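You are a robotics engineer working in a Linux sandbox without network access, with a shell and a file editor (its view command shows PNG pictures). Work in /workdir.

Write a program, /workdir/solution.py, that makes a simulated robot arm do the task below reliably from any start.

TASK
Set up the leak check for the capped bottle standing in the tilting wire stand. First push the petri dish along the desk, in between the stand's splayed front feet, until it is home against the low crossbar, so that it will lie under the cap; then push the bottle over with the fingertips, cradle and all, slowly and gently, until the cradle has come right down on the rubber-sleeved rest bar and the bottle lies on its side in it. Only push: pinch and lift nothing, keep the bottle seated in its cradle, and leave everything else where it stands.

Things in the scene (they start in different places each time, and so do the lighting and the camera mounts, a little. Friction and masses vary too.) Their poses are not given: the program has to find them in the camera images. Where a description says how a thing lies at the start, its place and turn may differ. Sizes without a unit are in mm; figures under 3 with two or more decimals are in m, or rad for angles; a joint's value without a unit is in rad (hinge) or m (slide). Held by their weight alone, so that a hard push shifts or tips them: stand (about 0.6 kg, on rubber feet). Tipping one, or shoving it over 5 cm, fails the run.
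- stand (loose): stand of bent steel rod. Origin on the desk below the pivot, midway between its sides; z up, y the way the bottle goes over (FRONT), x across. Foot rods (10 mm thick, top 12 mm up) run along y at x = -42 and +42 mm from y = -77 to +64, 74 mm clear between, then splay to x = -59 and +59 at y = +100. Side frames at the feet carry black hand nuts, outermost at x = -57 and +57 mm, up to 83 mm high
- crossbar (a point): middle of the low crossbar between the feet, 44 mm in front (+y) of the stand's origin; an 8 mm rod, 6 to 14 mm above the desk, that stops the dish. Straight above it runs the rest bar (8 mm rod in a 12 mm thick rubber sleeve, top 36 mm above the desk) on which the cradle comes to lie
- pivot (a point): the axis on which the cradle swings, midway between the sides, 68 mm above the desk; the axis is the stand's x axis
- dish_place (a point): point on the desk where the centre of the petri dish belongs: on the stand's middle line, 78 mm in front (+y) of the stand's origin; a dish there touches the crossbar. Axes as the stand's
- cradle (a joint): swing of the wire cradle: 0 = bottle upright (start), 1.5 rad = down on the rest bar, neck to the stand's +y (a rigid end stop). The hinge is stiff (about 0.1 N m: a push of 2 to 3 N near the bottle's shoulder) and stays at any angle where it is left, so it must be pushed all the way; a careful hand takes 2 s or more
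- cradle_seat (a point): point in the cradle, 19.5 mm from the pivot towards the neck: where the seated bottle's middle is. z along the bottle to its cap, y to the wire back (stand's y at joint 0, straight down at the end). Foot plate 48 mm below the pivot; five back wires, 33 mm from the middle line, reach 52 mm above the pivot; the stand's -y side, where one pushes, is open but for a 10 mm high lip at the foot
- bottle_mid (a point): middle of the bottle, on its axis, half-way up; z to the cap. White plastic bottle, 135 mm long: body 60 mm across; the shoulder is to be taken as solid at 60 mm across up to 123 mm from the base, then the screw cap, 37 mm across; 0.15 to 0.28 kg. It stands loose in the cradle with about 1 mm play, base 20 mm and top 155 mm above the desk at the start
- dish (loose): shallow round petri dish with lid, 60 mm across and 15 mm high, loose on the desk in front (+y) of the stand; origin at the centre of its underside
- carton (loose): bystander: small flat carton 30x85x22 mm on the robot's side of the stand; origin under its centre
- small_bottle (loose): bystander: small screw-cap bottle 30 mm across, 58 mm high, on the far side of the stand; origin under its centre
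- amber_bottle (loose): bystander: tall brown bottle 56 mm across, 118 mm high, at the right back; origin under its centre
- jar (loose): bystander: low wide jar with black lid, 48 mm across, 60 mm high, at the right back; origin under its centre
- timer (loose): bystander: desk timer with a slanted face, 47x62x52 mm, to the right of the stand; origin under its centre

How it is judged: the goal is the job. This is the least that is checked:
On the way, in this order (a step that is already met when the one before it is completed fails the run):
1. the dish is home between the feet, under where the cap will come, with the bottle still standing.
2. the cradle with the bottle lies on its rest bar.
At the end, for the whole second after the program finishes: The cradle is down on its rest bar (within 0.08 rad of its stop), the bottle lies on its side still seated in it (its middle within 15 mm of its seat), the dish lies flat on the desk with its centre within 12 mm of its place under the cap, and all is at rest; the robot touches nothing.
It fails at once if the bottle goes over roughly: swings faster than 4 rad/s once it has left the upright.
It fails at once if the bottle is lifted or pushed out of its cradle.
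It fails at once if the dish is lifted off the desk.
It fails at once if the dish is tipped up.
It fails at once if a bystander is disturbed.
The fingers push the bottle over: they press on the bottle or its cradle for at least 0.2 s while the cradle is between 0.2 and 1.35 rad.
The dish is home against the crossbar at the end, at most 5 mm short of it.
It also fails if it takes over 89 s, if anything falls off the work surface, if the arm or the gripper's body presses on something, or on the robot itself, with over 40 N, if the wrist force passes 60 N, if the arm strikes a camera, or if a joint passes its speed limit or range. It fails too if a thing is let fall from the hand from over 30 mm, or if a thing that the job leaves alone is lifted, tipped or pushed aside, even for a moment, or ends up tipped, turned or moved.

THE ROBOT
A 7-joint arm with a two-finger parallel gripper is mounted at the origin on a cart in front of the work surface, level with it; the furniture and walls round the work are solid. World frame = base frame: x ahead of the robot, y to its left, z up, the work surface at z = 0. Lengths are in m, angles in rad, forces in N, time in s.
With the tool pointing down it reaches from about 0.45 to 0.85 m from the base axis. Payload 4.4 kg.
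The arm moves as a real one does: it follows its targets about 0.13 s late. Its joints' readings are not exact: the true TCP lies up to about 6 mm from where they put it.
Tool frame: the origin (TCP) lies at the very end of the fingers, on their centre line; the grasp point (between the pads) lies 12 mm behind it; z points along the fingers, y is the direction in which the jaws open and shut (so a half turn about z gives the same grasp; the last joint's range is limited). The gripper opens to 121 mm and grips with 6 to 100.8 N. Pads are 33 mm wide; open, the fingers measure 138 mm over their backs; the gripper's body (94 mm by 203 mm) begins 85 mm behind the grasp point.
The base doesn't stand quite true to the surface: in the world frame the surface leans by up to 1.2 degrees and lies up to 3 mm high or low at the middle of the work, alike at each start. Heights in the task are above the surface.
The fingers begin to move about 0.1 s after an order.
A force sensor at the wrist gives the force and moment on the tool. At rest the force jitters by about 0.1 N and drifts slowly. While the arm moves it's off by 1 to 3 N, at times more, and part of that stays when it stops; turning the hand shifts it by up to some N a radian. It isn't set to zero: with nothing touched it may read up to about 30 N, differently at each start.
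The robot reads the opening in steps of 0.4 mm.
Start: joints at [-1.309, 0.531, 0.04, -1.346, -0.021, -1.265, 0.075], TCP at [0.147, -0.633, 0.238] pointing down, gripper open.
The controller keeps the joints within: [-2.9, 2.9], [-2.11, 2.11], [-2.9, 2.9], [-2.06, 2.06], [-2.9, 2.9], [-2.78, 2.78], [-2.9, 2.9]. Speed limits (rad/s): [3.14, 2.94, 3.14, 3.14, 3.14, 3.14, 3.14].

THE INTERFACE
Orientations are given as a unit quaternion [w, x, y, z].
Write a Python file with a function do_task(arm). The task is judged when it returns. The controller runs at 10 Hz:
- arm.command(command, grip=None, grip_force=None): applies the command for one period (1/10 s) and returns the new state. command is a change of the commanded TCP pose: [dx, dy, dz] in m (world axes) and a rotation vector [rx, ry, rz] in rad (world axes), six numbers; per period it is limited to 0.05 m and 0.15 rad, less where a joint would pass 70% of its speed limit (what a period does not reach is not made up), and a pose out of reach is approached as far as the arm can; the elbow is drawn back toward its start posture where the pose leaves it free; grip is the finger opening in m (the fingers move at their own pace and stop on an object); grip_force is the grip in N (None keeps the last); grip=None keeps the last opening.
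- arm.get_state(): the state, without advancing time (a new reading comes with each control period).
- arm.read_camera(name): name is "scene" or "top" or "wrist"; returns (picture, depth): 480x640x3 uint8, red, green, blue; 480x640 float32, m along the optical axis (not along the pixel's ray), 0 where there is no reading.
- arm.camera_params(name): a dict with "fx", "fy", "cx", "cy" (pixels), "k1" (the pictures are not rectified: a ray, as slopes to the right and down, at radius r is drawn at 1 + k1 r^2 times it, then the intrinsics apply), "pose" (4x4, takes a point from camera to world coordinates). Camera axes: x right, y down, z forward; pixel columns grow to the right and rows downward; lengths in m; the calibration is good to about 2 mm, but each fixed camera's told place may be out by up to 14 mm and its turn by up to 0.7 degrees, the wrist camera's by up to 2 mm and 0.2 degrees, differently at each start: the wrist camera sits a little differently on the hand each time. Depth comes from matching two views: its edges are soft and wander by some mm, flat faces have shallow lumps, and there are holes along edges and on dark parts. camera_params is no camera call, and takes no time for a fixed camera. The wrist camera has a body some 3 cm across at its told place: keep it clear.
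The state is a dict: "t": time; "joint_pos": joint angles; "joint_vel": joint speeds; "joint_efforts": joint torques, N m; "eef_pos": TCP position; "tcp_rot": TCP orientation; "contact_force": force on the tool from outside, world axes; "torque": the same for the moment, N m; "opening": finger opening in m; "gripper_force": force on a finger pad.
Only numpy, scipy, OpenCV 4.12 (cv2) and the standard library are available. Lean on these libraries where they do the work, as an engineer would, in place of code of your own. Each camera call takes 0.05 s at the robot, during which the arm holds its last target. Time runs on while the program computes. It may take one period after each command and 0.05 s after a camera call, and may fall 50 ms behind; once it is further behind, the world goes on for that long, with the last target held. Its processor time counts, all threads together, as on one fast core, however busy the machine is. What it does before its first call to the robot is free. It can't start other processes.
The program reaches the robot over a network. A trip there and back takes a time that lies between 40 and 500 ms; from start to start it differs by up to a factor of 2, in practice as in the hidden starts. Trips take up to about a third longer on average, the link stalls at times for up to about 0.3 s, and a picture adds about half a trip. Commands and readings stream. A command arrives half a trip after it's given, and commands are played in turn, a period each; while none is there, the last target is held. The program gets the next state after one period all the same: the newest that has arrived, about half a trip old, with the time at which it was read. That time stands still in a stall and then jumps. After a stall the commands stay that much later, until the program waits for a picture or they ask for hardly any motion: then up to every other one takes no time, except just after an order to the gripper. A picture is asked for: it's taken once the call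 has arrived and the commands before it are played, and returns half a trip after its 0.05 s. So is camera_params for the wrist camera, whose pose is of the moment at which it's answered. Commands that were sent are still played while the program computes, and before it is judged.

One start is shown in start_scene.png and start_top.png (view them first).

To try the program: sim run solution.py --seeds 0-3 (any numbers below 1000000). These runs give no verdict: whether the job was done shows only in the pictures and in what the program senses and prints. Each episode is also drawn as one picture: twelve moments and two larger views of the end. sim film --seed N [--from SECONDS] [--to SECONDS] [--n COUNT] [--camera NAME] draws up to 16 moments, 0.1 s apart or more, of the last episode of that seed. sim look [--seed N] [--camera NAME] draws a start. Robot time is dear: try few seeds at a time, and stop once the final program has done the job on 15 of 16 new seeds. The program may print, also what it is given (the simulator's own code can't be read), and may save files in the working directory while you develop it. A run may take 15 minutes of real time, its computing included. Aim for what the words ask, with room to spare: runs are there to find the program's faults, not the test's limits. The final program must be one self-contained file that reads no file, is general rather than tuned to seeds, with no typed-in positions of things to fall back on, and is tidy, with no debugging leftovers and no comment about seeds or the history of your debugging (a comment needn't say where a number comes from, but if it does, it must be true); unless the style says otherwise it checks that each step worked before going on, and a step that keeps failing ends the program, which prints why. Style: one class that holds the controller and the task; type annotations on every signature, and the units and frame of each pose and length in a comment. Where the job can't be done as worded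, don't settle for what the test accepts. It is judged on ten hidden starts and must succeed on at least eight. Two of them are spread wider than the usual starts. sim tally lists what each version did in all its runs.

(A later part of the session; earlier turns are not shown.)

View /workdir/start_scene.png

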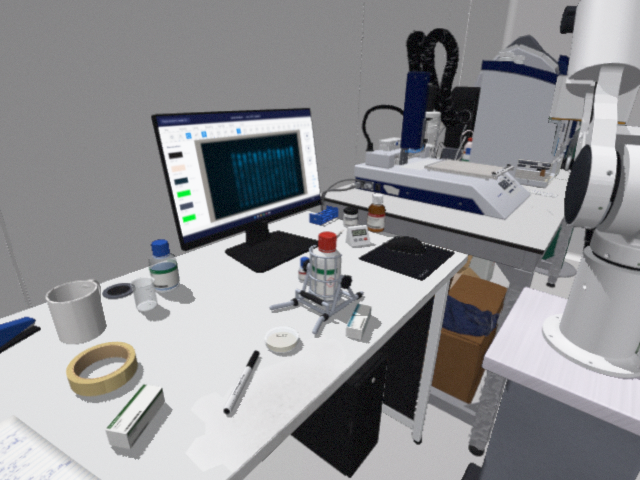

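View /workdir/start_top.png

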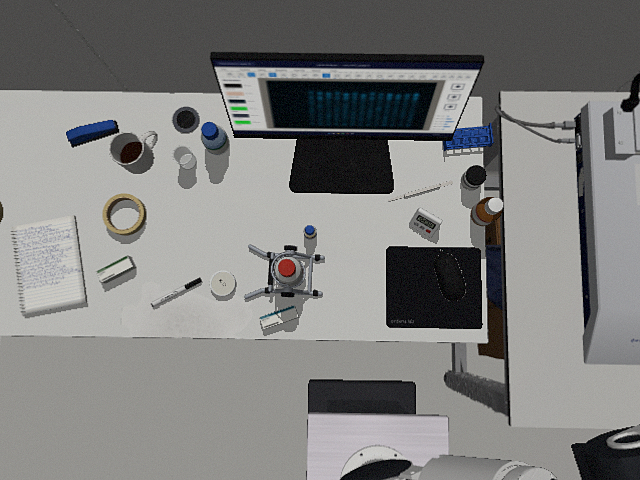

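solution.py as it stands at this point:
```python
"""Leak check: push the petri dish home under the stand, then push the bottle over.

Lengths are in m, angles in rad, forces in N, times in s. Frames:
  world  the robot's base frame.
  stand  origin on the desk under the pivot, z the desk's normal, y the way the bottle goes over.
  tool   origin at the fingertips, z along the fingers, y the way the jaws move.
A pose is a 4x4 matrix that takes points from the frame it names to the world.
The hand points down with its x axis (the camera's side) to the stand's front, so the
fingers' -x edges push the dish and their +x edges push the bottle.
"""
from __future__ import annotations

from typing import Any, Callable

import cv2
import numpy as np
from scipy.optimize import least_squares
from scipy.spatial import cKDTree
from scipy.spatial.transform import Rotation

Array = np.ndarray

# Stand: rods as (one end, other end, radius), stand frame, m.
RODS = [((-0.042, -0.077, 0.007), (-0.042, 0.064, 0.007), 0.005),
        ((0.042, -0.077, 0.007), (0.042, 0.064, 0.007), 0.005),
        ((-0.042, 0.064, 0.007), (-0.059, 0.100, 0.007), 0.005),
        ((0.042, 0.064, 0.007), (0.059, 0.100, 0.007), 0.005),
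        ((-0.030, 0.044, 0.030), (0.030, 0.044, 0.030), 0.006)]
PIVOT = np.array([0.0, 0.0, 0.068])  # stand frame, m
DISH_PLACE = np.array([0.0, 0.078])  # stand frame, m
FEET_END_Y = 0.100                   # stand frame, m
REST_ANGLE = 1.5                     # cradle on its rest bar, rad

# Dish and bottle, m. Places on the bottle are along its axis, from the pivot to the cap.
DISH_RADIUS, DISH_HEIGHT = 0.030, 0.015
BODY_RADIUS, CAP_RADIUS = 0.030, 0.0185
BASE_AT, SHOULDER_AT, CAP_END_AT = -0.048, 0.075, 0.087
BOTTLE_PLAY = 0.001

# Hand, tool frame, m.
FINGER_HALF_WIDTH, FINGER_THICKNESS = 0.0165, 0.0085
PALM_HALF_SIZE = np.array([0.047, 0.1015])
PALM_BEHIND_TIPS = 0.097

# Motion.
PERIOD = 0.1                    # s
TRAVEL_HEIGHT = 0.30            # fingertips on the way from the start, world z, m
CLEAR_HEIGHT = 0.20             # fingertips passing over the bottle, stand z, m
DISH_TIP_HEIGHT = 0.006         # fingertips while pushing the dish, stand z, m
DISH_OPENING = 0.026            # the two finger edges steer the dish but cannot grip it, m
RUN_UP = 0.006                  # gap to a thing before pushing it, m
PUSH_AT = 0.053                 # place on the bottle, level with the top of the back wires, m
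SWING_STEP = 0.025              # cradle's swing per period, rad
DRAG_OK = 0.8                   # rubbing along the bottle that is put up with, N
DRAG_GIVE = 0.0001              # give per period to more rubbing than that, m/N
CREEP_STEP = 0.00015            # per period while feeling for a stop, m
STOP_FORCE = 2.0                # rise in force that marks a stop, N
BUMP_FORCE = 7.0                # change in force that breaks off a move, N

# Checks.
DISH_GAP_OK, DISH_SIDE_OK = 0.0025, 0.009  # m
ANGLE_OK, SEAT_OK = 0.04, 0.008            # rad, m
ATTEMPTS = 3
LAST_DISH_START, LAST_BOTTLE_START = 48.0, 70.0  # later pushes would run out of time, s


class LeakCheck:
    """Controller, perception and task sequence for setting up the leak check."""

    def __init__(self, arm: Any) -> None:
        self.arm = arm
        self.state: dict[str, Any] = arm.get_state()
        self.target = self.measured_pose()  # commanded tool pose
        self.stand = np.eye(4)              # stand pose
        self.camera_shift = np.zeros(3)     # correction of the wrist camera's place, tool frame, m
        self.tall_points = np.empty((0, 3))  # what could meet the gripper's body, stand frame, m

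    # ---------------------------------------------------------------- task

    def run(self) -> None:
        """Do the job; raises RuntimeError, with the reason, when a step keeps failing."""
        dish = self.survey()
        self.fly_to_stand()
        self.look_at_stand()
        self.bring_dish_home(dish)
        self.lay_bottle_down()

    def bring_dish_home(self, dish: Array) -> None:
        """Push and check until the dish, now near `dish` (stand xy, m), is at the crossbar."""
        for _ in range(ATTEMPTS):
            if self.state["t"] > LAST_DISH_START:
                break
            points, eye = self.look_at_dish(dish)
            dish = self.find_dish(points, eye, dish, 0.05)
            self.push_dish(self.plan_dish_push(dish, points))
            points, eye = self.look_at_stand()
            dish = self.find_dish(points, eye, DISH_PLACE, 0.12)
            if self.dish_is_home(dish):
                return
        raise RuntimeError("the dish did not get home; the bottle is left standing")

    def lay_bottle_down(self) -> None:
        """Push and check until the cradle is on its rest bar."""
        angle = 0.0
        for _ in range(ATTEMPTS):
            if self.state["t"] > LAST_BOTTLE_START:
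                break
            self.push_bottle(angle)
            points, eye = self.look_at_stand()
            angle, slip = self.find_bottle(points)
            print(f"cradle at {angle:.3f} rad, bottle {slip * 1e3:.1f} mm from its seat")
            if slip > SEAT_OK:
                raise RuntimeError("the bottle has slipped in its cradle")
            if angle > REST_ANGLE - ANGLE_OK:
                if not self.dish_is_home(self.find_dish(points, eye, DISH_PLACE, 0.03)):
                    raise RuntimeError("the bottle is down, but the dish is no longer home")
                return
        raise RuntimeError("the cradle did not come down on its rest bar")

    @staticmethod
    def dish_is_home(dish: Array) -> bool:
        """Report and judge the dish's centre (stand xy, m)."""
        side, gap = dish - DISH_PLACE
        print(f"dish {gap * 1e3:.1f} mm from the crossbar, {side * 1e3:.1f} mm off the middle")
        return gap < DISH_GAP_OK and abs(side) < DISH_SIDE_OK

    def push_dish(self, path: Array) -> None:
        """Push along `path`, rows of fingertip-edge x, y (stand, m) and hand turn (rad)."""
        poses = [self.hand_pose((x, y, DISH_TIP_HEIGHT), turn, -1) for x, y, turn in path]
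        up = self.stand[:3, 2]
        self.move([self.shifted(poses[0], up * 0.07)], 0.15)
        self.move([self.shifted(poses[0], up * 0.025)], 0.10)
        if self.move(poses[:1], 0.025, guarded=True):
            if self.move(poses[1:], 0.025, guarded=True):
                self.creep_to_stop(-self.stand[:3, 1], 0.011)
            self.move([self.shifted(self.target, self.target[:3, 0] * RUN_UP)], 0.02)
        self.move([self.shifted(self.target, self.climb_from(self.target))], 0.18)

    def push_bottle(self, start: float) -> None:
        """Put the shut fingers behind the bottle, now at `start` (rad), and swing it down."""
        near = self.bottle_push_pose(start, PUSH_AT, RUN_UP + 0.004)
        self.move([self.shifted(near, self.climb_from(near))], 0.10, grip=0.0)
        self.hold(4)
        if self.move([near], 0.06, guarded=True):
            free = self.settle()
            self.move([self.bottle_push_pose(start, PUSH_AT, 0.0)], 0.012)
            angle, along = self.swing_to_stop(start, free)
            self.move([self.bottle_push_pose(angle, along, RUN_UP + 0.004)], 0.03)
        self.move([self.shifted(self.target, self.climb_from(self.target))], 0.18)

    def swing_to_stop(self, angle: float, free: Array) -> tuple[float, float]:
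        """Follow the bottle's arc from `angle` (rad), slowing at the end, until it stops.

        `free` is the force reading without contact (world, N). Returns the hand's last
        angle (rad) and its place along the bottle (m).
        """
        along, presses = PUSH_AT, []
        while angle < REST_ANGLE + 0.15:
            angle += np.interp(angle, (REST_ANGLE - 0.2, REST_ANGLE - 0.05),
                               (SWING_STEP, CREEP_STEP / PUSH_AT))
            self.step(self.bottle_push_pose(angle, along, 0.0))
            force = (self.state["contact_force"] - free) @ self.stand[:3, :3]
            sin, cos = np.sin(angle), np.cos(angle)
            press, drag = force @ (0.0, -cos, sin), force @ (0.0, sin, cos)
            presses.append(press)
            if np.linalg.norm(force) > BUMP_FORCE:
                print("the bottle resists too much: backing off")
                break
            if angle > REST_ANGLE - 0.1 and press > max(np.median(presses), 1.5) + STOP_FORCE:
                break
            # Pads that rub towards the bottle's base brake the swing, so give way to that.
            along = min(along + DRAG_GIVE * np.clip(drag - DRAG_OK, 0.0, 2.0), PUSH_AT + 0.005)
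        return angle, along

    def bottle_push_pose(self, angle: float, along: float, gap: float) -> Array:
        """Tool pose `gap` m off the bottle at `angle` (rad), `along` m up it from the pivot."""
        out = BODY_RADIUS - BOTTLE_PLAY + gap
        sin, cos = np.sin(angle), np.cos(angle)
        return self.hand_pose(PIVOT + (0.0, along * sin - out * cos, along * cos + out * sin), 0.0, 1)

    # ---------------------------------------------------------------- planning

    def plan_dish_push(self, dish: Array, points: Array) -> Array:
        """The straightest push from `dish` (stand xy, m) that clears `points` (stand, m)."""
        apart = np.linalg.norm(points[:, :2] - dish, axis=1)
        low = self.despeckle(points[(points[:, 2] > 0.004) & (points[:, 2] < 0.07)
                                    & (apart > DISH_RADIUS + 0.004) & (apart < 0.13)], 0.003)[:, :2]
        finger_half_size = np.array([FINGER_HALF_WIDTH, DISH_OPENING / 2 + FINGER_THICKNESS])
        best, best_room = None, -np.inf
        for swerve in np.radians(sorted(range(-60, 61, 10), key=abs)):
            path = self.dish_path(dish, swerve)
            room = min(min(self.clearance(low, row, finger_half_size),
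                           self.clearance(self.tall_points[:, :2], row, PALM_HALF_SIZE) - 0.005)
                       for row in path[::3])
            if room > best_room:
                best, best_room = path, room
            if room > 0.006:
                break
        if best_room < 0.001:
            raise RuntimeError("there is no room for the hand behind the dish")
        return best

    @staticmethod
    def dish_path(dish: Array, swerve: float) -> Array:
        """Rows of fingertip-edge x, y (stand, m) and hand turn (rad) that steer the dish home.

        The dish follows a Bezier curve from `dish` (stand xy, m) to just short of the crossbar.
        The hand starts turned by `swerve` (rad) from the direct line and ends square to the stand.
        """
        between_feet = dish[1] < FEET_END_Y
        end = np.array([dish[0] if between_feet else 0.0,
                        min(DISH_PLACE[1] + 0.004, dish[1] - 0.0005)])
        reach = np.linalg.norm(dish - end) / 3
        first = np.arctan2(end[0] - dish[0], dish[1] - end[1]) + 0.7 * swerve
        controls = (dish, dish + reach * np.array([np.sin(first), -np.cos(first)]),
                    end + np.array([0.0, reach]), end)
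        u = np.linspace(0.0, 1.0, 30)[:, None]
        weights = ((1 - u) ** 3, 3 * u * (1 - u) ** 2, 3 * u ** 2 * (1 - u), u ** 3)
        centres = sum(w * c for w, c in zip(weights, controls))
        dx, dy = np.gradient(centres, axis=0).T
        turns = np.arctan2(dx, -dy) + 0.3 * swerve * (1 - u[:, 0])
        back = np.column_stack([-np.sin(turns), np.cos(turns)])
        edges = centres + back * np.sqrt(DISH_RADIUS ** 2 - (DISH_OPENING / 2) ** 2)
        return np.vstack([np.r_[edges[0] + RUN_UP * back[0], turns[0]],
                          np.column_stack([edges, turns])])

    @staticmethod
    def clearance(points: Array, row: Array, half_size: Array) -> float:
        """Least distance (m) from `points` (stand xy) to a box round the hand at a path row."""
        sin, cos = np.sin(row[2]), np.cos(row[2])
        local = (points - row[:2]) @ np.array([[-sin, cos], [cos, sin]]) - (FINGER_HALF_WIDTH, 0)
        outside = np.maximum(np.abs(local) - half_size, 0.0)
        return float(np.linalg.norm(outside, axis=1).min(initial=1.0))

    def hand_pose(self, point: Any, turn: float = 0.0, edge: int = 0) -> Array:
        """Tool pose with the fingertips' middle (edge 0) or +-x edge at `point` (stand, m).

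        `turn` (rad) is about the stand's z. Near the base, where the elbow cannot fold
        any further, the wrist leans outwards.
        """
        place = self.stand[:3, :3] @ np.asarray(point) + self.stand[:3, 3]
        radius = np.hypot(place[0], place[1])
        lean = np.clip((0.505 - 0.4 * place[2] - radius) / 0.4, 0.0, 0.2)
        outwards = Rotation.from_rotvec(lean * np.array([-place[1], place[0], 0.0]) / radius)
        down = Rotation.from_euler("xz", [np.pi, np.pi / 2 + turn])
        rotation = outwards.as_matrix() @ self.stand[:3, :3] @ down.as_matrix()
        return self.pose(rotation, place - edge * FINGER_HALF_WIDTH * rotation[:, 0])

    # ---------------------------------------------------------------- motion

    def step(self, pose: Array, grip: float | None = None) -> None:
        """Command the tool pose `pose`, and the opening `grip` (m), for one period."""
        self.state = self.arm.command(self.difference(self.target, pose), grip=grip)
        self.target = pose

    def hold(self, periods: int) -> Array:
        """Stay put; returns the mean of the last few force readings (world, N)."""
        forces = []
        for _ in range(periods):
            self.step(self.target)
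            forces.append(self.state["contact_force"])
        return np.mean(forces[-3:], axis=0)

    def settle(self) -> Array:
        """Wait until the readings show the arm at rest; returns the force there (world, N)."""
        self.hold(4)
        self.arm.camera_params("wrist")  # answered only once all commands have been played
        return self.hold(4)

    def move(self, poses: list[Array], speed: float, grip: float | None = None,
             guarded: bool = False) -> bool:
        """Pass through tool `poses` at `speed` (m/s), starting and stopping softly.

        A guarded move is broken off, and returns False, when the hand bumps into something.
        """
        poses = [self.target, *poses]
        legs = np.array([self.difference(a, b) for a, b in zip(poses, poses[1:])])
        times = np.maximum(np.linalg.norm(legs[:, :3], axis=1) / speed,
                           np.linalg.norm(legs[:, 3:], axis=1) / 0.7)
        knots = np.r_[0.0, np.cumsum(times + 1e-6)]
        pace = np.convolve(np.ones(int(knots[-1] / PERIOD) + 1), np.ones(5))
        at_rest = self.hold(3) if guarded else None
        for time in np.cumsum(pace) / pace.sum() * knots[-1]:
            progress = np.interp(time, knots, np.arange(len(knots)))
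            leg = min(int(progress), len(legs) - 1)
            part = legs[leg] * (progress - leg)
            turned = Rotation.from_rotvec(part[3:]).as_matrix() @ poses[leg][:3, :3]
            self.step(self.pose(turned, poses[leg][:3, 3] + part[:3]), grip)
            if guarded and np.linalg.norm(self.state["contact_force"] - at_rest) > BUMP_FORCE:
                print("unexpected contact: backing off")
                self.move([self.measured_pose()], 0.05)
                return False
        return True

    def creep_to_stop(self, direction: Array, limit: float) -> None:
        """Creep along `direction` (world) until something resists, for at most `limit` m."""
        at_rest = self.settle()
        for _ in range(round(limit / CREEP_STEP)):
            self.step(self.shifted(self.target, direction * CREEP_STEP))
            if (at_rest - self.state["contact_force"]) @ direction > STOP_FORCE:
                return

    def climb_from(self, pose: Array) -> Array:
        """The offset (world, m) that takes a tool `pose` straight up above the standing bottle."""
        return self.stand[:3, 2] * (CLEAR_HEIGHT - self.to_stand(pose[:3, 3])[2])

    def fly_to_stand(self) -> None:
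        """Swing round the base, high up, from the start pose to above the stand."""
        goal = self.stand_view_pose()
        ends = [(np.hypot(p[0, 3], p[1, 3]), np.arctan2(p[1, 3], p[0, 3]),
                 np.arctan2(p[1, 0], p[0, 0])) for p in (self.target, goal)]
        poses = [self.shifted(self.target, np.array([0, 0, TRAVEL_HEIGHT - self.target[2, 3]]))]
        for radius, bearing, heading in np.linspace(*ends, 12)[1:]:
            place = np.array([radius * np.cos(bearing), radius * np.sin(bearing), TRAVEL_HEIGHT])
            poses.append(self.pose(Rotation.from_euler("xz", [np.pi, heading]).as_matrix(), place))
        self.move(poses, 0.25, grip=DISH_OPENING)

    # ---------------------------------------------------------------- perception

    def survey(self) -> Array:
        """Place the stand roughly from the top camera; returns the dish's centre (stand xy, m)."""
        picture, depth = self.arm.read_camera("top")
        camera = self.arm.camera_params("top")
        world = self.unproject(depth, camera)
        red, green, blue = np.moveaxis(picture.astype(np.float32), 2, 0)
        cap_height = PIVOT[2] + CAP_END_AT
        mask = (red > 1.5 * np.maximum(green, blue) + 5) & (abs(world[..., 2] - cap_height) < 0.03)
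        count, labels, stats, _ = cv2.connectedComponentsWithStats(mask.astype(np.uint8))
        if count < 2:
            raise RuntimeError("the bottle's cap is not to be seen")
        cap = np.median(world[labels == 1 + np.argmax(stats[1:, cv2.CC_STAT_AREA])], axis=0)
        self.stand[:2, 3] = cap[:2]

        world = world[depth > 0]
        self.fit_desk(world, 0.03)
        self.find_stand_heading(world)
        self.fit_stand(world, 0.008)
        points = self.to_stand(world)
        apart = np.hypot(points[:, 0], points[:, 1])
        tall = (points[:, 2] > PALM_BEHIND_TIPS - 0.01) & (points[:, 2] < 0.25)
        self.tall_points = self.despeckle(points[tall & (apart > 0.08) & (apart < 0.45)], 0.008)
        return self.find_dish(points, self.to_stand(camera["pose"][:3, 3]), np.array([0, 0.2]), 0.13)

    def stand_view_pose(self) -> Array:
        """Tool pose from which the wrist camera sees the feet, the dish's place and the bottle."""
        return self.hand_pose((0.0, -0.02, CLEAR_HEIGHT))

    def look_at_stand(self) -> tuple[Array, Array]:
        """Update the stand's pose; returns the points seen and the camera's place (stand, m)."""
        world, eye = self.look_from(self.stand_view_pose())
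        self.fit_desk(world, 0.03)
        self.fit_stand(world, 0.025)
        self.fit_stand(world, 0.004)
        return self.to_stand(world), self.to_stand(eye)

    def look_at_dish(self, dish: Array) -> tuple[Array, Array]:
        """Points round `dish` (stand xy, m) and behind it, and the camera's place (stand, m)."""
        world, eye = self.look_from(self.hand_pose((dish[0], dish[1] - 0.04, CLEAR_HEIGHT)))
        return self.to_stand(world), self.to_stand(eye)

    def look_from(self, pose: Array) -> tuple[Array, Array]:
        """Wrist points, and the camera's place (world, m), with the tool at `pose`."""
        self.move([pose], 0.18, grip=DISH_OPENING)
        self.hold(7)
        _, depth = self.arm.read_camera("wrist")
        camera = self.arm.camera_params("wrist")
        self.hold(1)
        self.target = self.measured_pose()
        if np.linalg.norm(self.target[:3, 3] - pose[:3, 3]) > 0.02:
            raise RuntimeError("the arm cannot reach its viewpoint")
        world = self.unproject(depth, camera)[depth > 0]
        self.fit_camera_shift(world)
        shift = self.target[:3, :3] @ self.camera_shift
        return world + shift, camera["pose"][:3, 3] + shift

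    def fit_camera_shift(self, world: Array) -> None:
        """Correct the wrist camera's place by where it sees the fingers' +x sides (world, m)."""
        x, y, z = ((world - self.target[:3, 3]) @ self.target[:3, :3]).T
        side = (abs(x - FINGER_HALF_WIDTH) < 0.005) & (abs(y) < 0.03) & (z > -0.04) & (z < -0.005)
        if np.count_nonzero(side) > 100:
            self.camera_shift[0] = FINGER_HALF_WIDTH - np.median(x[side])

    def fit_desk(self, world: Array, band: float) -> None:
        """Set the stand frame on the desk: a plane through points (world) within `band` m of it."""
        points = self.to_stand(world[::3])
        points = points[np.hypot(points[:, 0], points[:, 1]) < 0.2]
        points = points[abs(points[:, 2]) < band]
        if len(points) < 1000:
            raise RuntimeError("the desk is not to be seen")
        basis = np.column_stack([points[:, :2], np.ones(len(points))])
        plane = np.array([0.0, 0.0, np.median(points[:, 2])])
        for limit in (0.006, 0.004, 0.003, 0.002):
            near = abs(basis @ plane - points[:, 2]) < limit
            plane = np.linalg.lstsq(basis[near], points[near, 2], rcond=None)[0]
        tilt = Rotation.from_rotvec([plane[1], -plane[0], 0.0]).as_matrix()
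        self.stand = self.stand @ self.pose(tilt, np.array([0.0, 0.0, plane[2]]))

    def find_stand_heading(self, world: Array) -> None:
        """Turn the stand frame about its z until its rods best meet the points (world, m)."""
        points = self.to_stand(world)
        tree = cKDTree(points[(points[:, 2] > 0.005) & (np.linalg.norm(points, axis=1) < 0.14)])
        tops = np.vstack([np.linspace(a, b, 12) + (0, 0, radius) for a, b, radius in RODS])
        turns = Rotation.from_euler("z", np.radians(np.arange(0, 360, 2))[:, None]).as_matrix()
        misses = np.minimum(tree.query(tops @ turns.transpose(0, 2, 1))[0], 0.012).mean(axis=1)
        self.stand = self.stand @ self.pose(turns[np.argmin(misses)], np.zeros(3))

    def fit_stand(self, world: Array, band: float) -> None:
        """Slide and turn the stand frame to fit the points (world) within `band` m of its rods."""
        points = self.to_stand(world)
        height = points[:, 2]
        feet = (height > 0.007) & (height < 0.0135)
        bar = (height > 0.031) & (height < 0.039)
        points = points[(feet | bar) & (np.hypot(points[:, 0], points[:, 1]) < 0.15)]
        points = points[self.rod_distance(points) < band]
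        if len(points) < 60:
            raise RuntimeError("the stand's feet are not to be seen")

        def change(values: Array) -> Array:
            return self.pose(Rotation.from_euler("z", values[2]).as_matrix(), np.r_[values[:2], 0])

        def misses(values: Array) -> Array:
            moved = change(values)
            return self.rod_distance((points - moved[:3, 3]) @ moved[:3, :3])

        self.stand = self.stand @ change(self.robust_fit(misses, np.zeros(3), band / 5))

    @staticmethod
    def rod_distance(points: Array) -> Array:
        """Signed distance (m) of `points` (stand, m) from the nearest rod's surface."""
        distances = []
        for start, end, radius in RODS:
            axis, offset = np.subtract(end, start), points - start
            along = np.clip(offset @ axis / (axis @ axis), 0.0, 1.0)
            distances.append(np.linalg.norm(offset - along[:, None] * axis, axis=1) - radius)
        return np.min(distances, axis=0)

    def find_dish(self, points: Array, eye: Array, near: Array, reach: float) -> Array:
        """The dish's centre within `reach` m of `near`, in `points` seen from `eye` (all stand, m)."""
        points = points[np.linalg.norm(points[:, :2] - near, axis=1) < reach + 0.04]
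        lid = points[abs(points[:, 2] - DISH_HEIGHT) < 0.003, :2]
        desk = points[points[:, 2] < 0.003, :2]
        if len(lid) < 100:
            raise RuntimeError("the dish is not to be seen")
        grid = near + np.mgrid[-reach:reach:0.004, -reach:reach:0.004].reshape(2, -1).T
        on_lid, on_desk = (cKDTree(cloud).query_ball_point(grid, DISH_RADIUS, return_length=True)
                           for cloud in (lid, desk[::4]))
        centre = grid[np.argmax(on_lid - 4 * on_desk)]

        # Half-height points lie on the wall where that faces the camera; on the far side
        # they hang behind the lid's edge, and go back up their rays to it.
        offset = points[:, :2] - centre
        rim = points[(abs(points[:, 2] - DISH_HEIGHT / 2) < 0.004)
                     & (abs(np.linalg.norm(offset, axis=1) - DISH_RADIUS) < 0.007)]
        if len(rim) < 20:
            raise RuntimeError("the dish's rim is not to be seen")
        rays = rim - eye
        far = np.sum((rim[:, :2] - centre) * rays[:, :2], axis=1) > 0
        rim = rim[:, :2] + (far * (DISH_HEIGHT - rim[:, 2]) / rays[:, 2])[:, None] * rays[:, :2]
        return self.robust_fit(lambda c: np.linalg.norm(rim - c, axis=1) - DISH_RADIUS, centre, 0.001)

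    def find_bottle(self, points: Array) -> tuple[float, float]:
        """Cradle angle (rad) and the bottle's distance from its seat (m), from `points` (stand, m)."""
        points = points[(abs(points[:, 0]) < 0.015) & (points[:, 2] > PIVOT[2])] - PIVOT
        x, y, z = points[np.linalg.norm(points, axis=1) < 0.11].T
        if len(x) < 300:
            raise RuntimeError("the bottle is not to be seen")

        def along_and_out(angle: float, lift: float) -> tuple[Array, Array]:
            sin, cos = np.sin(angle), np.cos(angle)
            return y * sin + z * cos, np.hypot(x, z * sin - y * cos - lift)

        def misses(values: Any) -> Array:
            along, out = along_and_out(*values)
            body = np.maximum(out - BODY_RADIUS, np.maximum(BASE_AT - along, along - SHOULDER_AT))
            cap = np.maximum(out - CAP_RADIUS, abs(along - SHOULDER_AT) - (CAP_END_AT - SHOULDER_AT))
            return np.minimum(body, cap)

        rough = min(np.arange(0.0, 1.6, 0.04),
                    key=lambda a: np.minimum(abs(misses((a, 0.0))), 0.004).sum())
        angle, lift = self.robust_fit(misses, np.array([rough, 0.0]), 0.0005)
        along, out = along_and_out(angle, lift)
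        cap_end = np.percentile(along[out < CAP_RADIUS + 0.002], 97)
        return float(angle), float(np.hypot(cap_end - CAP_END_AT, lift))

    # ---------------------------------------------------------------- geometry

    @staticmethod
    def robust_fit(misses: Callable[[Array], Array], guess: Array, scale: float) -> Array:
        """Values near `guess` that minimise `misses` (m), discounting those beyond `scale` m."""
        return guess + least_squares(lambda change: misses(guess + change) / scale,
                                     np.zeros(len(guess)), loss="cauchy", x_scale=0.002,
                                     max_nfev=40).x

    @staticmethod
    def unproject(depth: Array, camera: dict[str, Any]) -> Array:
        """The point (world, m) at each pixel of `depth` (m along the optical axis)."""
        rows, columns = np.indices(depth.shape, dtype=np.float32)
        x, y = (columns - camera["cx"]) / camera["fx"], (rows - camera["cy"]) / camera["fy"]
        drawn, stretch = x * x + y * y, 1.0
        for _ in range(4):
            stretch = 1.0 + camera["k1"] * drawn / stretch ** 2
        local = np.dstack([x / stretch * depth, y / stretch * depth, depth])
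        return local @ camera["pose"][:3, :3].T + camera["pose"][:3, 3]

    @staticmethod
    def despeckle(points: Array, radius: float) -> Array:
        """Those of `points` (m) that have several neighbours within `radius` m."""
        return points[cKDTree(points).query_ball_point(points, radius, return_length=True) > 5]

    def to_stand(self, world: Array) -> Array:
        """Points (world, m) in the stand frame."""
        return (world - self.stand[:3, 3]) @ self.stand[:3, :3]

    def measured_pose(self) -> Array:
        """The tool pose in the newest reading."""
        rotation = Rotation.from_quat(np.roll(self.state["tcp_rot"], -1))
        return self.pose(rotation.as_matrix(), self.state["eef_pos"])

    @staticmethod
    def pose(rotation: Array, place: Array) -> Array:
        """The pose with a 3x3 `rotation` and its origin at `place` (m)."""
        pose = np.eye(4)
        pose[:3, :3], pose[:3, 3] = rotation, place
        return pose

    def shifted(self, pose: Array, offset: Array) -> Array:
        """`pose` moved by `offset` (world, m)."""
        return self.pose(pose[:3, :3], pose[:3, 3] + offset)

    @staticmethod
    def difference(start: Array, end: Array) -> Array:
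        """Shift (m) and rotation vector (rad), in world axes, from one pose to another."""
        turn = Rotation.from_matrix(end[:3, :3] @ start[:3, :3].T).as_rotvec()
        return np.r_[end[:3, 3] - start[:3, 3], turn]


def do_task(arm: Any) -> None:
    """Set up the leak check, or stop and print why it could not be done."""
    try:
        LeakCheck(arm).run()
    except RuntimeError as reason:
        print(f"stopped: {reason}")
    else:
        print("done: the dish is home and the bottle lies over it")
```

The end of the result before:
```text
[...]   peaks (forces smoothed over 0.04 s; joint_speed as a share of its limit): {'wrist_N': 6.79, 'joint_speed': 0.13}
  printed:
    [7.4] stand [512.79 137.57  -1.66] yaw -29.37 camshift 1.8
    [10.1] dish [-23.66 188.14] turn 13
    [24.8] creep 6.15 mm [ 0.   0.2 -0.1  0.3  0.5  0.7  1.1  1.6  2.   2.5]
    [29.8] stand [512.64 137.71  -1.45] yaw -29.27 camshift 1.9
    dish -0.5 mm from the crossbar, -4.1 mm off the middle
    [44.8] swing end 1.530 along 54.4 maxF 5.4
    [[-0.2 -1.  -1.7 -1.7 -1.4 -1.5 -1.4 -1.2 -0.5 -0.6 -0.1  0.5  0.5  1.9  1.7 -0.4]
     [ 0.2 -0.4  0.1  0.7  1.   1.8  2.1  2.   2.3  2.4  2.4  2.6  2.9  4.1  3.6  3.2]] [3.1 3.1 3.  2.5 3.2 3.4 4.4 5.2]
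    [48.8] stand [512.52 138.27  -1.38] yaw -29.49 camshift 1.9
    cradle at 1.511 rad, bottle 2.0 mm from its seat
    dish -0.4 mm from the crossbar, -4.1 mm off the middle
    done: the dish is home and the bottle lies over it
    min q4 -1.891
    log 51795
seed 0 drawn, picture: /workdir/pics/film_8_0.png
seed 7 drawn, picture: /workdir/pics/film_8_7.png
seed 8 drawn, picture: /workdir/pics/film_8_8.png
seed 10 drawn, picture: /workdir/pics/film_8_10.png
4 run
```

```bash
cd /workdir; python3 - <<'E'
s=open('solution.py').read()
a=s.index('        on_lid, on_desk = (');b=s.index('        # Half-height')
s=s[:a]+'''
        def count(cloud: Array, radius: float) -> Array:
            return cKDTree(cloud[::3]).query_ball_point(grid, radius, return_length=True)

        # The dish is a disc of lid-high points, with no desk in it and no more of them round it.
        ring = count(lid, DISH_RADIUS + 0.018) - count(lid, DISH_RADIUS + 0.004)
        centre = grid[np.argmax(count(lid, DISH_RADIUS) - count(desk, DISH_RADIUS) - 2 * ring)]

'''+s[b:]
s=s.replace("< reach + 0.04]","< reach + 0.05]")
s=s.replace("        on_lid","        on_lid")
s=s.replace('''        grid = near + np.mgrid[-reach:reach:0.004, -reach:reach:0.004].reshape(2, -1).T
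''','''        grid = np.mgrid[-reach:reach:0.004, -reach:reach:0.004].reshape(2, -1).T
        grid = near + grid[np.linalg.norm(grid, axis=1) < reach]
''')
s=s.replace("REST_ANGLE + 0.15","REST_ANGLE + 0.2").replace("= 48.0, 70.0","= 46.0, 68.0")
open('solution.py','w').write(s)
E
cat > force.py <<'E'

_n={'d':0,'b':0}
_pl=LeakCheck.plan_dish_push
def _p(self,dish,pts):
    _n['d']+=1
    if _n['d']==1:
        sw=np.radians(55 if self.stand[1,0]>-0.3 else -55);p=self.dish_path(dish,sw);print('forced',dish*1e3,np.degrees(p[0,2]))
        if sw>0:
            self.creep_to_stop=lambda *a:None
        return p
    self.__dict__.pop('creep_to_stop',None)
    return _pl(self,dish,pts)
LeakCheck.plan_dish_push=_p
_s2=LeakCheck.swing_to_stop
def _s(self,angle,free):
    _n['b']+=1
    if _n['b']==1 and _n['d']==1:
        for a in np.arange(0,.8,.025): self.step(self.bottle_push_pose(a,PUSH_AT,0))
        return a,PUSH_AT
    return _s2(self,angle,free)
LeakCheck.swing_to_stop=_s
E
cat solution.py devtail.py force.py > devf.py; sim run devf.py --seeds 4,5
cat solution.py > devs.py; cat >> devs.py <<'E'
def do_task(arm):
    L=LeakCheck(arm);d=L.survey();print(np.round(L.stand[:2,3]*1e3),round(np.degrees(np.arctan2(L.stand[1,0],L.stand[0,0]))),np.round(d*1e3))
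E
sim run devs.py --seeds 9,13,20,21,22,25 | grep -v -e peaks -e printed -e drawn
```

```text
seed 4: ran (64.22 s, 0.12 s of it while the program computed)
  peaks (forces smoothed over 0.04 s; joint_speed as a share of its limit): {'wrist_N': 7.36, 'joint_speed': 0.18}
  printed:
    [7.5] stand [509.46 116.28  -2.22] yaw -12.78 camshift 0.5
    forced [-47.59 181.85] 78.58669458546795
    [26.2] stand [509.7  116.15  -1.91] yaw -12.79 camshift 0.5
    dish 5.2 mm from the crossbar, -2.8 mm off the middle
    [28.3] dish [-2.18 83.16] turn -0
    [39.1] creep 6.60 mm [0.1 0.1 0.1 0.  0.4 0.6 0.9 1.1 1.6 2.3]
    [44.0] stand [509.54 116.02  -1.94] yaw -12.81 camshift 0.5
    dish -0.2 mm from the crossbar, -4.3 mm off the middle
    [58.8] swing end 1.522 along 54.3 maxF 5.3
    [[-0.2 -1.6 -1.4 -1.7 -1.5 -1.4 -1.2 -1.3 -1.5 -1.1 -0.7 -0.7 -0.   0.2  0.2  0.9]
     [ 0.5 -0.7 -0.8  0.6  1.9  3.9  2.9  1.8  1.3  1.4  2.2  1.8  2.6  2.7  2.8  5.2]] [2.7 2.8 2.8 2.7 3.2 3.1 4.1 5.2]
    [62.7] stand [509.61 116.07  -1.95] yaw -12.82 camshift 0.6
    cradle at 1.509 rad, bottle 1.8 mm from its seat
    dish -0.2 mm from the crossbar, -4.2 mm off the middle
    done: the dish is home and the bottle lies over it
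    min q4 -1.874
    log 50434
seed 5: ran (60.26 s, 0.12 s of it while the program computed)
  peaks (forces smoothed over 0.04 s; joint_speed as a share of its limit): {'wrist_N': 6.34, 'joint_speed': 0.14}
  printed:
    [7.5] stand [528.59 143.29  -1.95] yaw -25.49 camshift -0.5
    forced [-49.39 190.03] -27.222847991188083
    [26.1] creep 6.15 mm [-0.2 -0.2 -0.2  0.   0.4  0.6  0.9  1.4  1.9  2.4]
    [31.0] stand [528.63 143.17  -1.67] yaw -25.60 camshift -0.5
    dish -0.3 mm from the crossbar, -1.9 mm off the middle
    [43.2] stand [528.6  143.85  -1.8 ] yaw -25.42 camshift -0.5
    cradle at 0.741 rad, bottle 1.1 mm from its seat
    [54.8] swing end 1.529 along 53.7 maxF 4.4
    [[-0.1 -1.  -0.9 -0.8 -0.7 -0.3 -0.1  1.1  1.2  0.6  0.2]
     [ 0.2  1.3  1.9  1.7  1.8  2.   2.3  2.9  3.2  3.1  2.9]] [3.1 3.1 2.9 2.8 2.9 2.6 3.8 4.3]
    [58.8] stand [528.65 144.01  -1.61] yaw -25.63 camshift -0.5
    cradle at 1.512 rad, bottle 1.9 mm from its seat
    dish -0.4 mm from the crossbar, -1.8 mm off the middle
    done: the dish is home and the bottle lies over it
    min q4 -1.846
    log 53303
seed 4 drawn, picture: /workdir/pics/film_10_4.png
seed 5 drawn, picture: /workdir/pics/film_10_5.png
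2 run
seed 9: ran (1.65 s, 0.11 s of it while the program computed)
    [543. 184.] -25 [-26. 175.]
seed 13: ran (1.67 s, 0.12 s of it while the program computed)
    [467. 232.] -10 [  5. 191.]
seed 20: ran (1.73 s, 0.13 s of it while the program computed)
    [496. 153.] 11 [-11. 172.]
seed 21: ran (1.69 s, 0.13 s of it while the program computed)
    [508. 263.] 3 [  9. 175.]
seed 22: ran (1.69 s, 0.11 s of it while the program computed)
    [534.  82.] -19 [-53. 174.]
seed 25: ran (1.7 s, 0.11 s of it while the program computed)
    [502. 153.] -25 [-48. 160.]
6 run
```

```bash
cd /workdir; sim film --seed 4 --from 12 --to 24 --n 12 --camera wrist;  sim film --seed 4 --from 47 --to 61 --n 12 --camera scene
```

```text
picture: /workdir/pics/part_0_4.png
picture: /workdir/pics/part_1_4.png
```

View /workdir/pics/part_0_4.png

View /workdir/pics/part_1_4.png

```bash
cd /workdir; cat solution.py | sed -n 20,330p; awk 'length>100' solution.py
```

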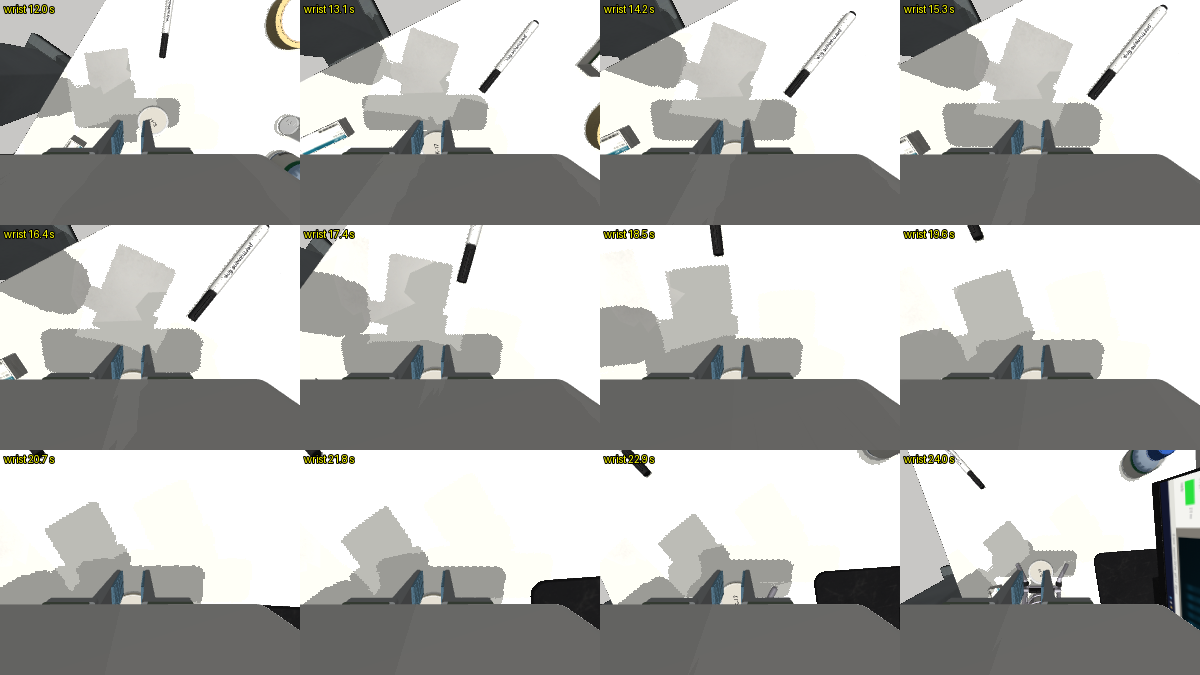

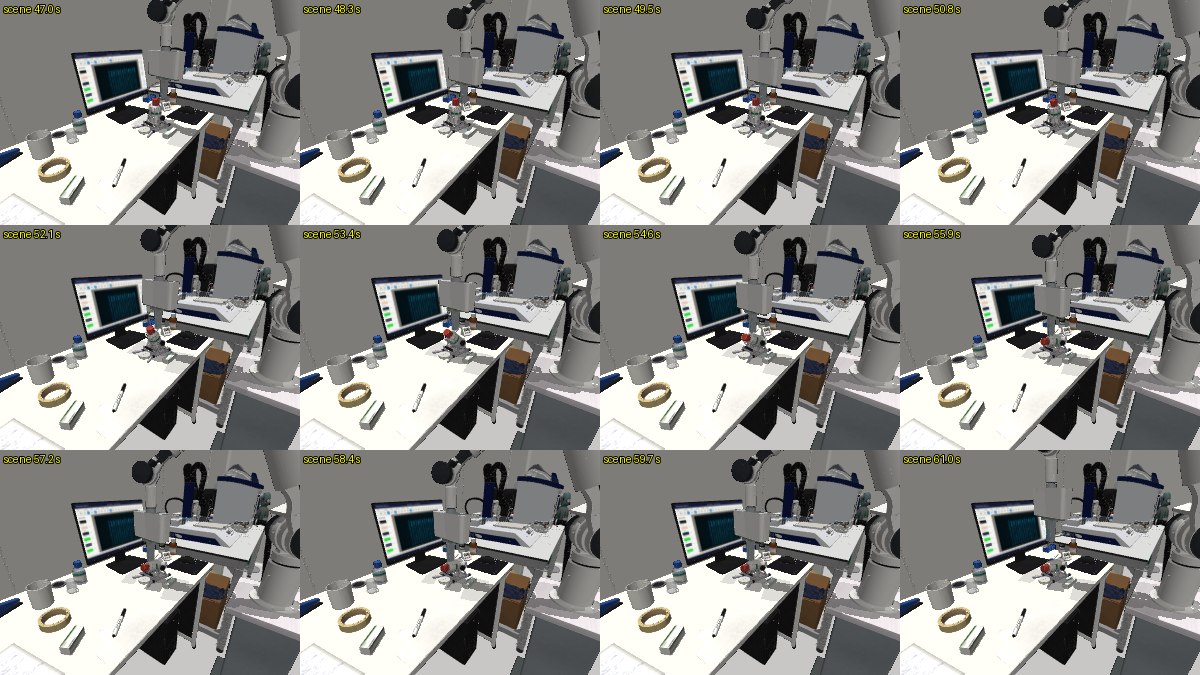

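```text

Array = np.ndarray

# Stand: rods as (one end, other end, radius), stand frame, m.
RODS = [((-0.042, -0.077, 0.007), (-0.042, 0.064, 0.007), 0.005),
        ((0.042, -0.077, 0.007), (0.042, 0.064, 0.007), 0.005),
        ((-0.042, 0.064, 0.007), (-0.059, 0.100, 0.007), 0.005),
        ((0.042, 0.064, 0.007), (0.059, 0.100, 0.007), 0.005),
        ((-0.030, 0.044, 0.030), (0.030, 0.044, 0.030), 0.006)]
PIVOT = np.array([0.0, 0.0, 0.068])  # stand frame, m
DISH_PLACE = np.array([0.0, 0.078])  # stand frame, m
FEET_END_Y = 0.100                   # stand frame, m
REST_ANGLE = 1.5                     # cradle on its rest bar, rad

# Dish and bottle, m. Places on the bottle are along its axis, from the pivot to the cap.
DISH_RADIUS, DISH_HEIGHT = 0.030, 0.015
BODY_RADIUS, CAP_RADIUS = 0.030, 0.0185
BASE_AT, SHOULDER_AT, CAP_END_AT = -0.048, 0.075, 0.087
BOTTLE_PLAY = 0.001

# Hand, tool frame, m.
FINGER_HALF_WIDTH, FINGER_THICKNESS = 0.0165, 0.0085
PALM_HALF_SIZE = np.array([0.047, 0.1015])
PALM_BEHIND_TIPS = 0.097

# Motion.
PERIOD = 0.1                    # s
TRAVEL_HEIGHT = 0.30            # fingertips on the way from the start, world z, m
CLEAR_HEIGHT = 0.20             # fingertips passing over the bottle, stand z, m
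DISH_TIP_HEIGHT = 0.006         # fingertips while pushing the dish, stand z, m
DISH_OPENING = 0.026            # the two finger edges steer the dish but cannot grip it, m
RUN_UP = 0.006                  # gap to a thing before pushing it, m
PUSH_AT = 0.053                 # place on the bottle, level with the top of the back wires, m
SWING_STEP = 0.025              # cradle's swing per period, rad
DRAG_OK = 0.8                   # rubbing along the bottle that is put up with, N
DRAG_GIVE = 0.0001              # give per period to more rubbing than that, m/N
CREEP_STEP = 0.00015            # per period while feeling for a stop, m
STOP_FORCE = 2.0                # rise in force that marks a stop, N
BUMP_FORCE = 7.0                # change in force that breaks off a move, N

# Checks.
DISH_GAP_OK, DISH_SIDE_OK = 0.0025, 0.009  # m
ANGLE_OK, SEAT_OK = 0.04, 0.008            # rad, m
ATTEMPTS = 3
LAST_DISH_START, LAST_BOTTLE_START = 46.0, 68.0  # later pushes would run out of time, s


class LeakCheck:
    """Controller, perception and task sequence for setting up the leak check."""

    def __init__(self, arm: Any) -> None:
        self.arm = arm
        self.state: dict[str, Any] = arm.get_state()
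        self.target = self.measured_pose()  # commanded tool pose
        self.stand = np.eye(4)              # stand pose
        self.camera_shift = np.zeros(3)     # correction of the wrist camera's place, tool frame, m
        self.tall_points = np.empty((0, 3))  # what could meet the gripper's body, stand frame, m

    # ---------------------------------------------------------------- task

    def run(self) -> None:
        """Do the job; raises RuntimeError, with the reason, when a step keeps failing."""
        dish = self.survey()
        self.fly_to_stand()
        self.look_at_stand()
        self.bring_dish_home(dish)
        self.lay_bottle_down()

    def bring_dish_home(self, dish: Array) -> None:
        """Push and check until the dish, now near `dish` (stand xy, m), is at the crossbar."""
        for _ in range(ATTEMPTS):
            if self.state["t"] > LAST_DISH_START:
                break
            points, eye = self.look_at_dish(dish)
            dish = self.find_dish(points, eye, dish, 0.05)
            self.push_dish(self.plan_dish_push(dish, points))
            points, eye = self.look_at_stand()
            dish = self.find_dish(points, eye, DISH_PLACE, 0.12)
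            if self.dish_is_home(dish):
                return
        raise RuntimeError("the dish did not get home; the bottle is left standing")

    def lay_bottle_down(self) -> None:
        """Push and check until the cradle is on its rest bar."""
        angle = 0.0
        for _ in range(ATTEMPTS):
            if self.state["t"] > LAST_BOTTLE_START:
                break
            self.push_bottle(angle)
            points, eye = self.look_at_stand()
            angle, slip = self.find_bottle(points)
            print(f"cradle at {angle:.3f} rad, bottle {slip * 1e3:.1f} mm from its seat")
            if slip > SEAT_OK:
                raise RuntimeError("the bottle has slipped in its cradle")
            if angle > REST_ANGLE - ANGLE_OK:
                if not self.dish_is_home(self.find_dish(points, eye, DISH_PLACE, 0.03)):
                    raise RuntimeError("the bottle is down, but the dish is no longer home")
                return
        raise RuntimeError("the cradle did not come down on its rest bar")

    @staticmethod
    def dish_is_home(dish: Array) -> bool:
        """Report and judge the dish's centre (stand xy, m)."""
        side, gap = dish - DISH_PLACE
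        print(f"dish {gap * 1e3:.1f} mm from the crossbar, {side * 1e3:.1f} mm off the middle")
        return gap < DISH_GAP_OK and abs(side) < DISH_SIDE_OK

    def push_dish(self, path: Array) -> None:
        """Push along `path`, rows of fingertip-edge x, y (stand, m) and hand turn (rad)."""
        poses = [self.hand_pose((x, y, DISH_TIP_HEIGHT), turn, -1) for x, y, turn in path]
        up = self.stand[:3, 2]
        self.move([self.shifted(poses[0], up * 0.07)], 0.15)
        self.move([self.shifted(poses[0], up * 0.025)], 0.10)
        if self.move(poses[:1], 0.025, guarded=True):
            if self.move(poses[1:], 0.025, guarded=True):
                self.creep_to_stop(-self.stand[:3, 1], 0.011)
            self.move([self.shifted(self.target, self.target[:3, 0] * RUN_UP)], 0.02)
        self.move([self.shifted(self.target, self.climb_from(self.target))], 0.18)

    def push_bottle(self, start: float) -> None:
        """Put the shut fingers behind the bottle, now at `start` (rad), and swing it down."""
        near = self.bottle_push_pose(start, PUSH_AT, RUN_UP + 0.004)
        self.move([self.shifted(near, self.climb_from(near))], 0.10, grip=0.0)
        self.hold(4)
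        if self.move([near], 0.06, guarded=True):
            free = self.settle()
            self.move([self.bottle_push_pose(start, PUSH_AT, 0.0)], 0.012)
            angle, along = self.swing_to_stop(start, free)
            self.move([self.bottle_push_pose(angle, along, RUN_UP + 0.004)], 0.03)
        self.move([self.shifted(self.target, self.climb_from(self.target))], 0.18)

    def swing_to_stop(self, angle: float, free: Array) -> tuple[float, float]:
        """Follow the bottle's arc from `angle` (rad), slowing at the end, until it stops.

        `free` is the force reading without contact (world, N). Returns the hand's last
        angle (rad) and its place along the bottle (m).
        """
        along, presses = PUSH_AT, []
        while angle < REST_ANGLE + 0.2:
            angle += np.interp(angle, (REST_ANGLE - 0.2, REST_ANGLE - 0.05),
                               (SWING_STEP, CREEP_STEP / PUSH_AT))
            self.step(self.bottle_push_pose(angle, along, 0.0))
            force = (self.state["contact_force"] - free) @ self.stand[:3, :3]
            sin, cos = np.sin(angle), np.cos(angle)
            press, drag = force @ (0.0, -cos, sin), force @ (0.0, sin, cos)
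            presses.append(press)
            if np.linalg.norm(force) > BUMP_FORCE:
                print("the bottle resists too much: backing off")
                break
            if angle > REST_ANGLE - 0.1 and press > max(np.median(presses), 1.5) + STOP_FORCE:
                break
            # Pads that rub towards the bottle's base brake the swing, so give way to that.
            along = min(along + DRAG_GIVE * np.clip(drag - DRAG_OK, 0.0, 2.0), PUSH_AT + 0.005)
        return angle, along

    def bottle_push_pose(self, angle: float, along: float, gap: float) -> Array:
        """Tool pose `gap` m off the bottle at `angle` (rad), `along` m up it from the pivot."""
        out = BODY_RADIUS - BOTTLE_PLAY + gap
        sin, cos = np.sin(angle), np.cos(angle)
        return self.hand_pose(PIVOT + (0.0, along * sin - out * cos, along * cos + out * sin), 0.0, 1)

    # ---------------------------------------------------------------- planning

    def plan_dish_push(self, dish: Array, points: Array) -> Array:
        """The straightest push from `dish` (stand xy, m) that clears `points` (stand, m)."""
        apart = np.linalg.norm(points[:, :2] - dish, axis=1)
        low = self.despeckle(points[(points[:, 2] > 0.004) & (points[:, 2] < 0.07)
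                                    & (apart > DISH_RADIUS + 0.004) & (apart < 0.13)], 0.003)[:, :2]
        finger_half_size = np.array([FINGER_HALF_WIDTH, DISH_OPENING / 2 + FINGER_THICKNESS])
        best, best_room = None, -np.inf
        for swerve in np.radians(sorted(range(-60, 61, 10), key=abs)):
            path = self.dish_path(dish, swerve)
            room = min(min(self.clearance(low, row, finger_half_size),
                           self.clearance(self.tall_points[:, :2], row, PALM_HALF_SIZE) - 0.005)
                       for row in path[::3])
            if room > best_room:
                best, best_room = path, room
            if room > 0.006:
                break
        if best_room < 0.001:
            raise RuntimeError("there is no room for the hand behind the dish")
        return best

    @staticmethod
    def dish_path(dish: Array, swerve: float) -> Array:
        """Rows of fingertip-edge x, y (stand, m) and hand turn (rad) that steer the dish home.

        The dish follows a Bezier curve from `dish` (stand xy, m) to just short of the crossbar.
        The hand starts turned by `swerve` (rad) from the direct line and ends square to the stand.
        """
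        between_feet = dish[1] < FEET_END_Y
        end = np.array([dish[0] if between_feet else 0.0,
                        min(DISH_PLACE[1] + 0.004, dish[1] - 0.0005)])
        reach = np.linalg.norm(dish - end) / 3
        first = np.arctan2(end[0] - dish[0], dish[1] - end[1]) + 0.7 * swerve
        controls = (dish, dish + reach * np.array([np.sin(first), -np.cos(first)]),
                    end + np.array([0.0, reach]), end)
        u = np.linspace(0.0, 1.0, 30)[:, None]
        weights = ((1 - u) ** 3, 3 * u * (1 - u) ** 2, 3 * u ** 2 * (1 - u), u ** 3)
        centres = sum(w * c for w, c in zip(weights, controls))
        dx, dy = np.gradient(centres, axis=0).T
        turns = np.arctan2(dx, -dy) + 0.3 * swerve * (1 - u[:, 0])
        back = np.column_stack([-np.sin(turns), np.cos(turns)])
        edges = centres + back * np.sqrt(DISH_RADIUS ** 2 - (DISH_OPENING / 2) ** 2)
        return np.vstack([np.r_[edges[0] + RUN_UP * back[0], turns[0]],
                          np.column_stack([edges, turns])])

    @staticmethod
    def clearance(points: Array, row: Array, half_size: Array) -> float:
        """Least distance (m) from `points` (stand xy) to a box round the hand at a path row."""
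        sin, cos = np.sin(row[2]), np.cos(row[2])
        local = (points - row[:2]) @ np.array([[-sin, cos], [cos, sin]]) - (FINGER_HALF_WIDTH, 0)
        outside = np.maximum(np.abs(local) - half_size, 0.0)
        return float(np.linalg.norm(outside, axis=1).min(initial=1.0))

    def hand_pose(self, point: Any, turn: float = 0.0, edge: int = 0) -> Array:
        """Tool pose with the fingertips' middle (edge 0) or +-x edge at `point` (stand, m).

        `turn` (rad) is about the stand's z. Near the base, where the elbow cannot fold
        any further, the wrist leans outwards.
        """
        place = self.stand[:3, :3] @ np.asarray(point) + self.stand[:3, 3]
        radius = np.hypot(place[0], place[1])
        lean = np.clip((0.505 - 0.4 * place[2] - radius) / 0.4, 0.0, 0.2)
        outwards = Rotation.from_rotvec(lean * np.array([-place[1], place[0], 0.0]) / radius)
        down = Rotation.from_euler("xz", [np.pi, np.pi / 2 + turn])
        rotation = outwards.as_matrix() @ self.stand[:3, :3] @ down.as_matrix()
        return self.pose(rotation, place - edge * FINGER_HALF_WIDTH * rotation[:, 0])

    # ---------------------------------------------------------------- motion

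    def step(self, pose: Array, grip: float | None = None) -> None:
        """Command the tool pose `pose`, and the opening `grip` (m), for one period."""
        self.state = self.arm.command(self.difference(self.target, pose), grip=grip)
        self.target = pose

    def hold(self, periods: int) -> Array:
        """Stay put; returns the mean of the last few force readings (world, N)."""
        forces = []
        for _ in range(periods):
            self.step(self.target)
            forces.append(self.state["contact_force"])
        return np.mean(forces[-3:], axis=0)

    def settle(self) -> Array:
        """Wait until the readings show the arm at rest; returns the force there (world, N)."""
        self.hold(4)
        self.arm.camera_params("wrist")  # answered only once all commands have been played
        return self.hold(4)

    def move(self, poses: list[Array], speed: float, grip: float | None = None,
             guarded: bool = False) -> bool:
        """Pass through tool `poses` at `speed` (m/s), starting and stopping softly.

        A guarded move is broken off, and returns False, when the hand bumps into something.
        """
        poses = [self.target, *poses]
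        legs = np.array([self.difference(a, b) for a, b in zip(poses, poses[1:])])
        times = np.maximum(np.linalg.norm(legs[:, :3], axis=1) / speed,
                           np.linalg.norm(legs[:, 3:], axis=1) / 0.7)
        knots = np.r_[0.0, np.cumsum(times + 1e-6)]
        pace = np.convolve(np.ones(int(knots[-1] / PERIOD) + 1), np.ones(5))
        at_rest = self.hold(3) if guarded else None
        for time in np.cumsum(pace) / pace.sum() * knots[-1]:
            progress = np.interp(time, knots, np.arange(len(knots)))
            leg = min(int(progress), len(legs) - 1)
            part = legs[leg] * (progress - leg)
            turned = Rotation.from_rotvec(part[3:]).as_matrix() @ poses[leg][:3, :3]
            self.step(self.pose(turned, poses[leg][:3, 3] + part[:3]), grip)
            if guarded and np.linalg.norm(self.state["contact_force"] - at_rest) > BUMP_FORCE:
                print("unexpected contact: backing off")
                self.move([self.measured_pose()], 0.05)
                return False
        return True

    def creep_to_stop(self, direction: Array, limit: float) -> None:
        """Creep along `direction` (world) until something resists, for at most `limit` m."""
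        at_rest = self.settle()
        for _ in range(round(limit / CREEP_STEP)):
            self.step(self.shifted(self.target, direction * CREEP_STEP))
            if (at_rest - self.state["contact_force"]) @ direction > STOP_FORCE:
                return

    def climb_from(self, pose: Array) -> Array:
        """The offset (world, m) that takes a tool `pose` straight up above the standing bottle."""
        return self.stand[:3, 2] * (CLEAR_HEIGHT - self.to_stand(pose[:3, 3])[2])

    def fly_to_stand(self) -> None:
        """Swing round the base, high up, from the start pose to above the stand."""
        goal = self.stand_view_pose()
        ends = [(np.hypot(p[0, 3], p[1, 3]), np.arctan2(p[1, 3], p[0, 3]),
                 np.arctan2(p[1, 0], p[0, 0])) for p in (self.target, goal)]
        poses = [self.shifted(self.target, np.array([0, 0, TRAVEL_HEIGHT - self.target[2, 3]]))]
        for radius, bearing, heading in np.linspace(*ends, 12)[1:]:
            place = np.array([radius * np.cos(bearing), radius * np.sin(bearing), TRAVEL_HEIGHT])
            poses.append(self.pose(Rotation.from_euler("xz", [np.pi, heading]).as_matrix(), place))
        self.move(poses, 0.25, grip=DISH_OPENING)

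    # ---------------------------------------------------------------- perception

    def survey(self) -> Array:
        """Place the stand roughly from the top camera; returns the dish's centre (stand xy, m)."""
        picture, depth = self.arm.read_camera("top")
        camera = self.arm.camera_params("top")
        world = self.unproject(depth, camera)
        red, green, blue = np.moveaxis(picture.astype(np.float32), 2, 0)
        cap_height = PIVOT[2] + CAP_END_AT
        mask = (red > 1.5 * np.maximum(green, blue) + 5) & (abs(world[..., 2] - cap_height) < 0.03)
        count, labels, stats, _ = cv2.connectedComponentsWithStats(mask.astype(np.uint8))
        if count < 2:
            raise RuntimeError("the bottle's cap is not to be seen")
        return self.hand_pose(PIVOT + (0.0, along * sin - out * cos, along * cos + out * sin), 0.0, 1)
        return self.find_dish(points, self.to_stand(camera["pose"][:3, 3]), np.array([0, 0.2]), 0.13)
        """The dish's centre within `reach` m of `near`, in `points` seen from `eye` (all stand, m)."""
        return self.robust_fit(lambda c: np.linalg.norm(rim - c, axis=1) - DISH_RADIUS, centre, 0.001)
        """Cradle angle (rad) and the bottle's distance from its seat (m), from `points` (stand, m)."""
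            cap = np.maximum(out - CAP_RADIUS, abs(along - SHOULDER_AT) - (CAP_END_AT - SHOULDER_AT))
```

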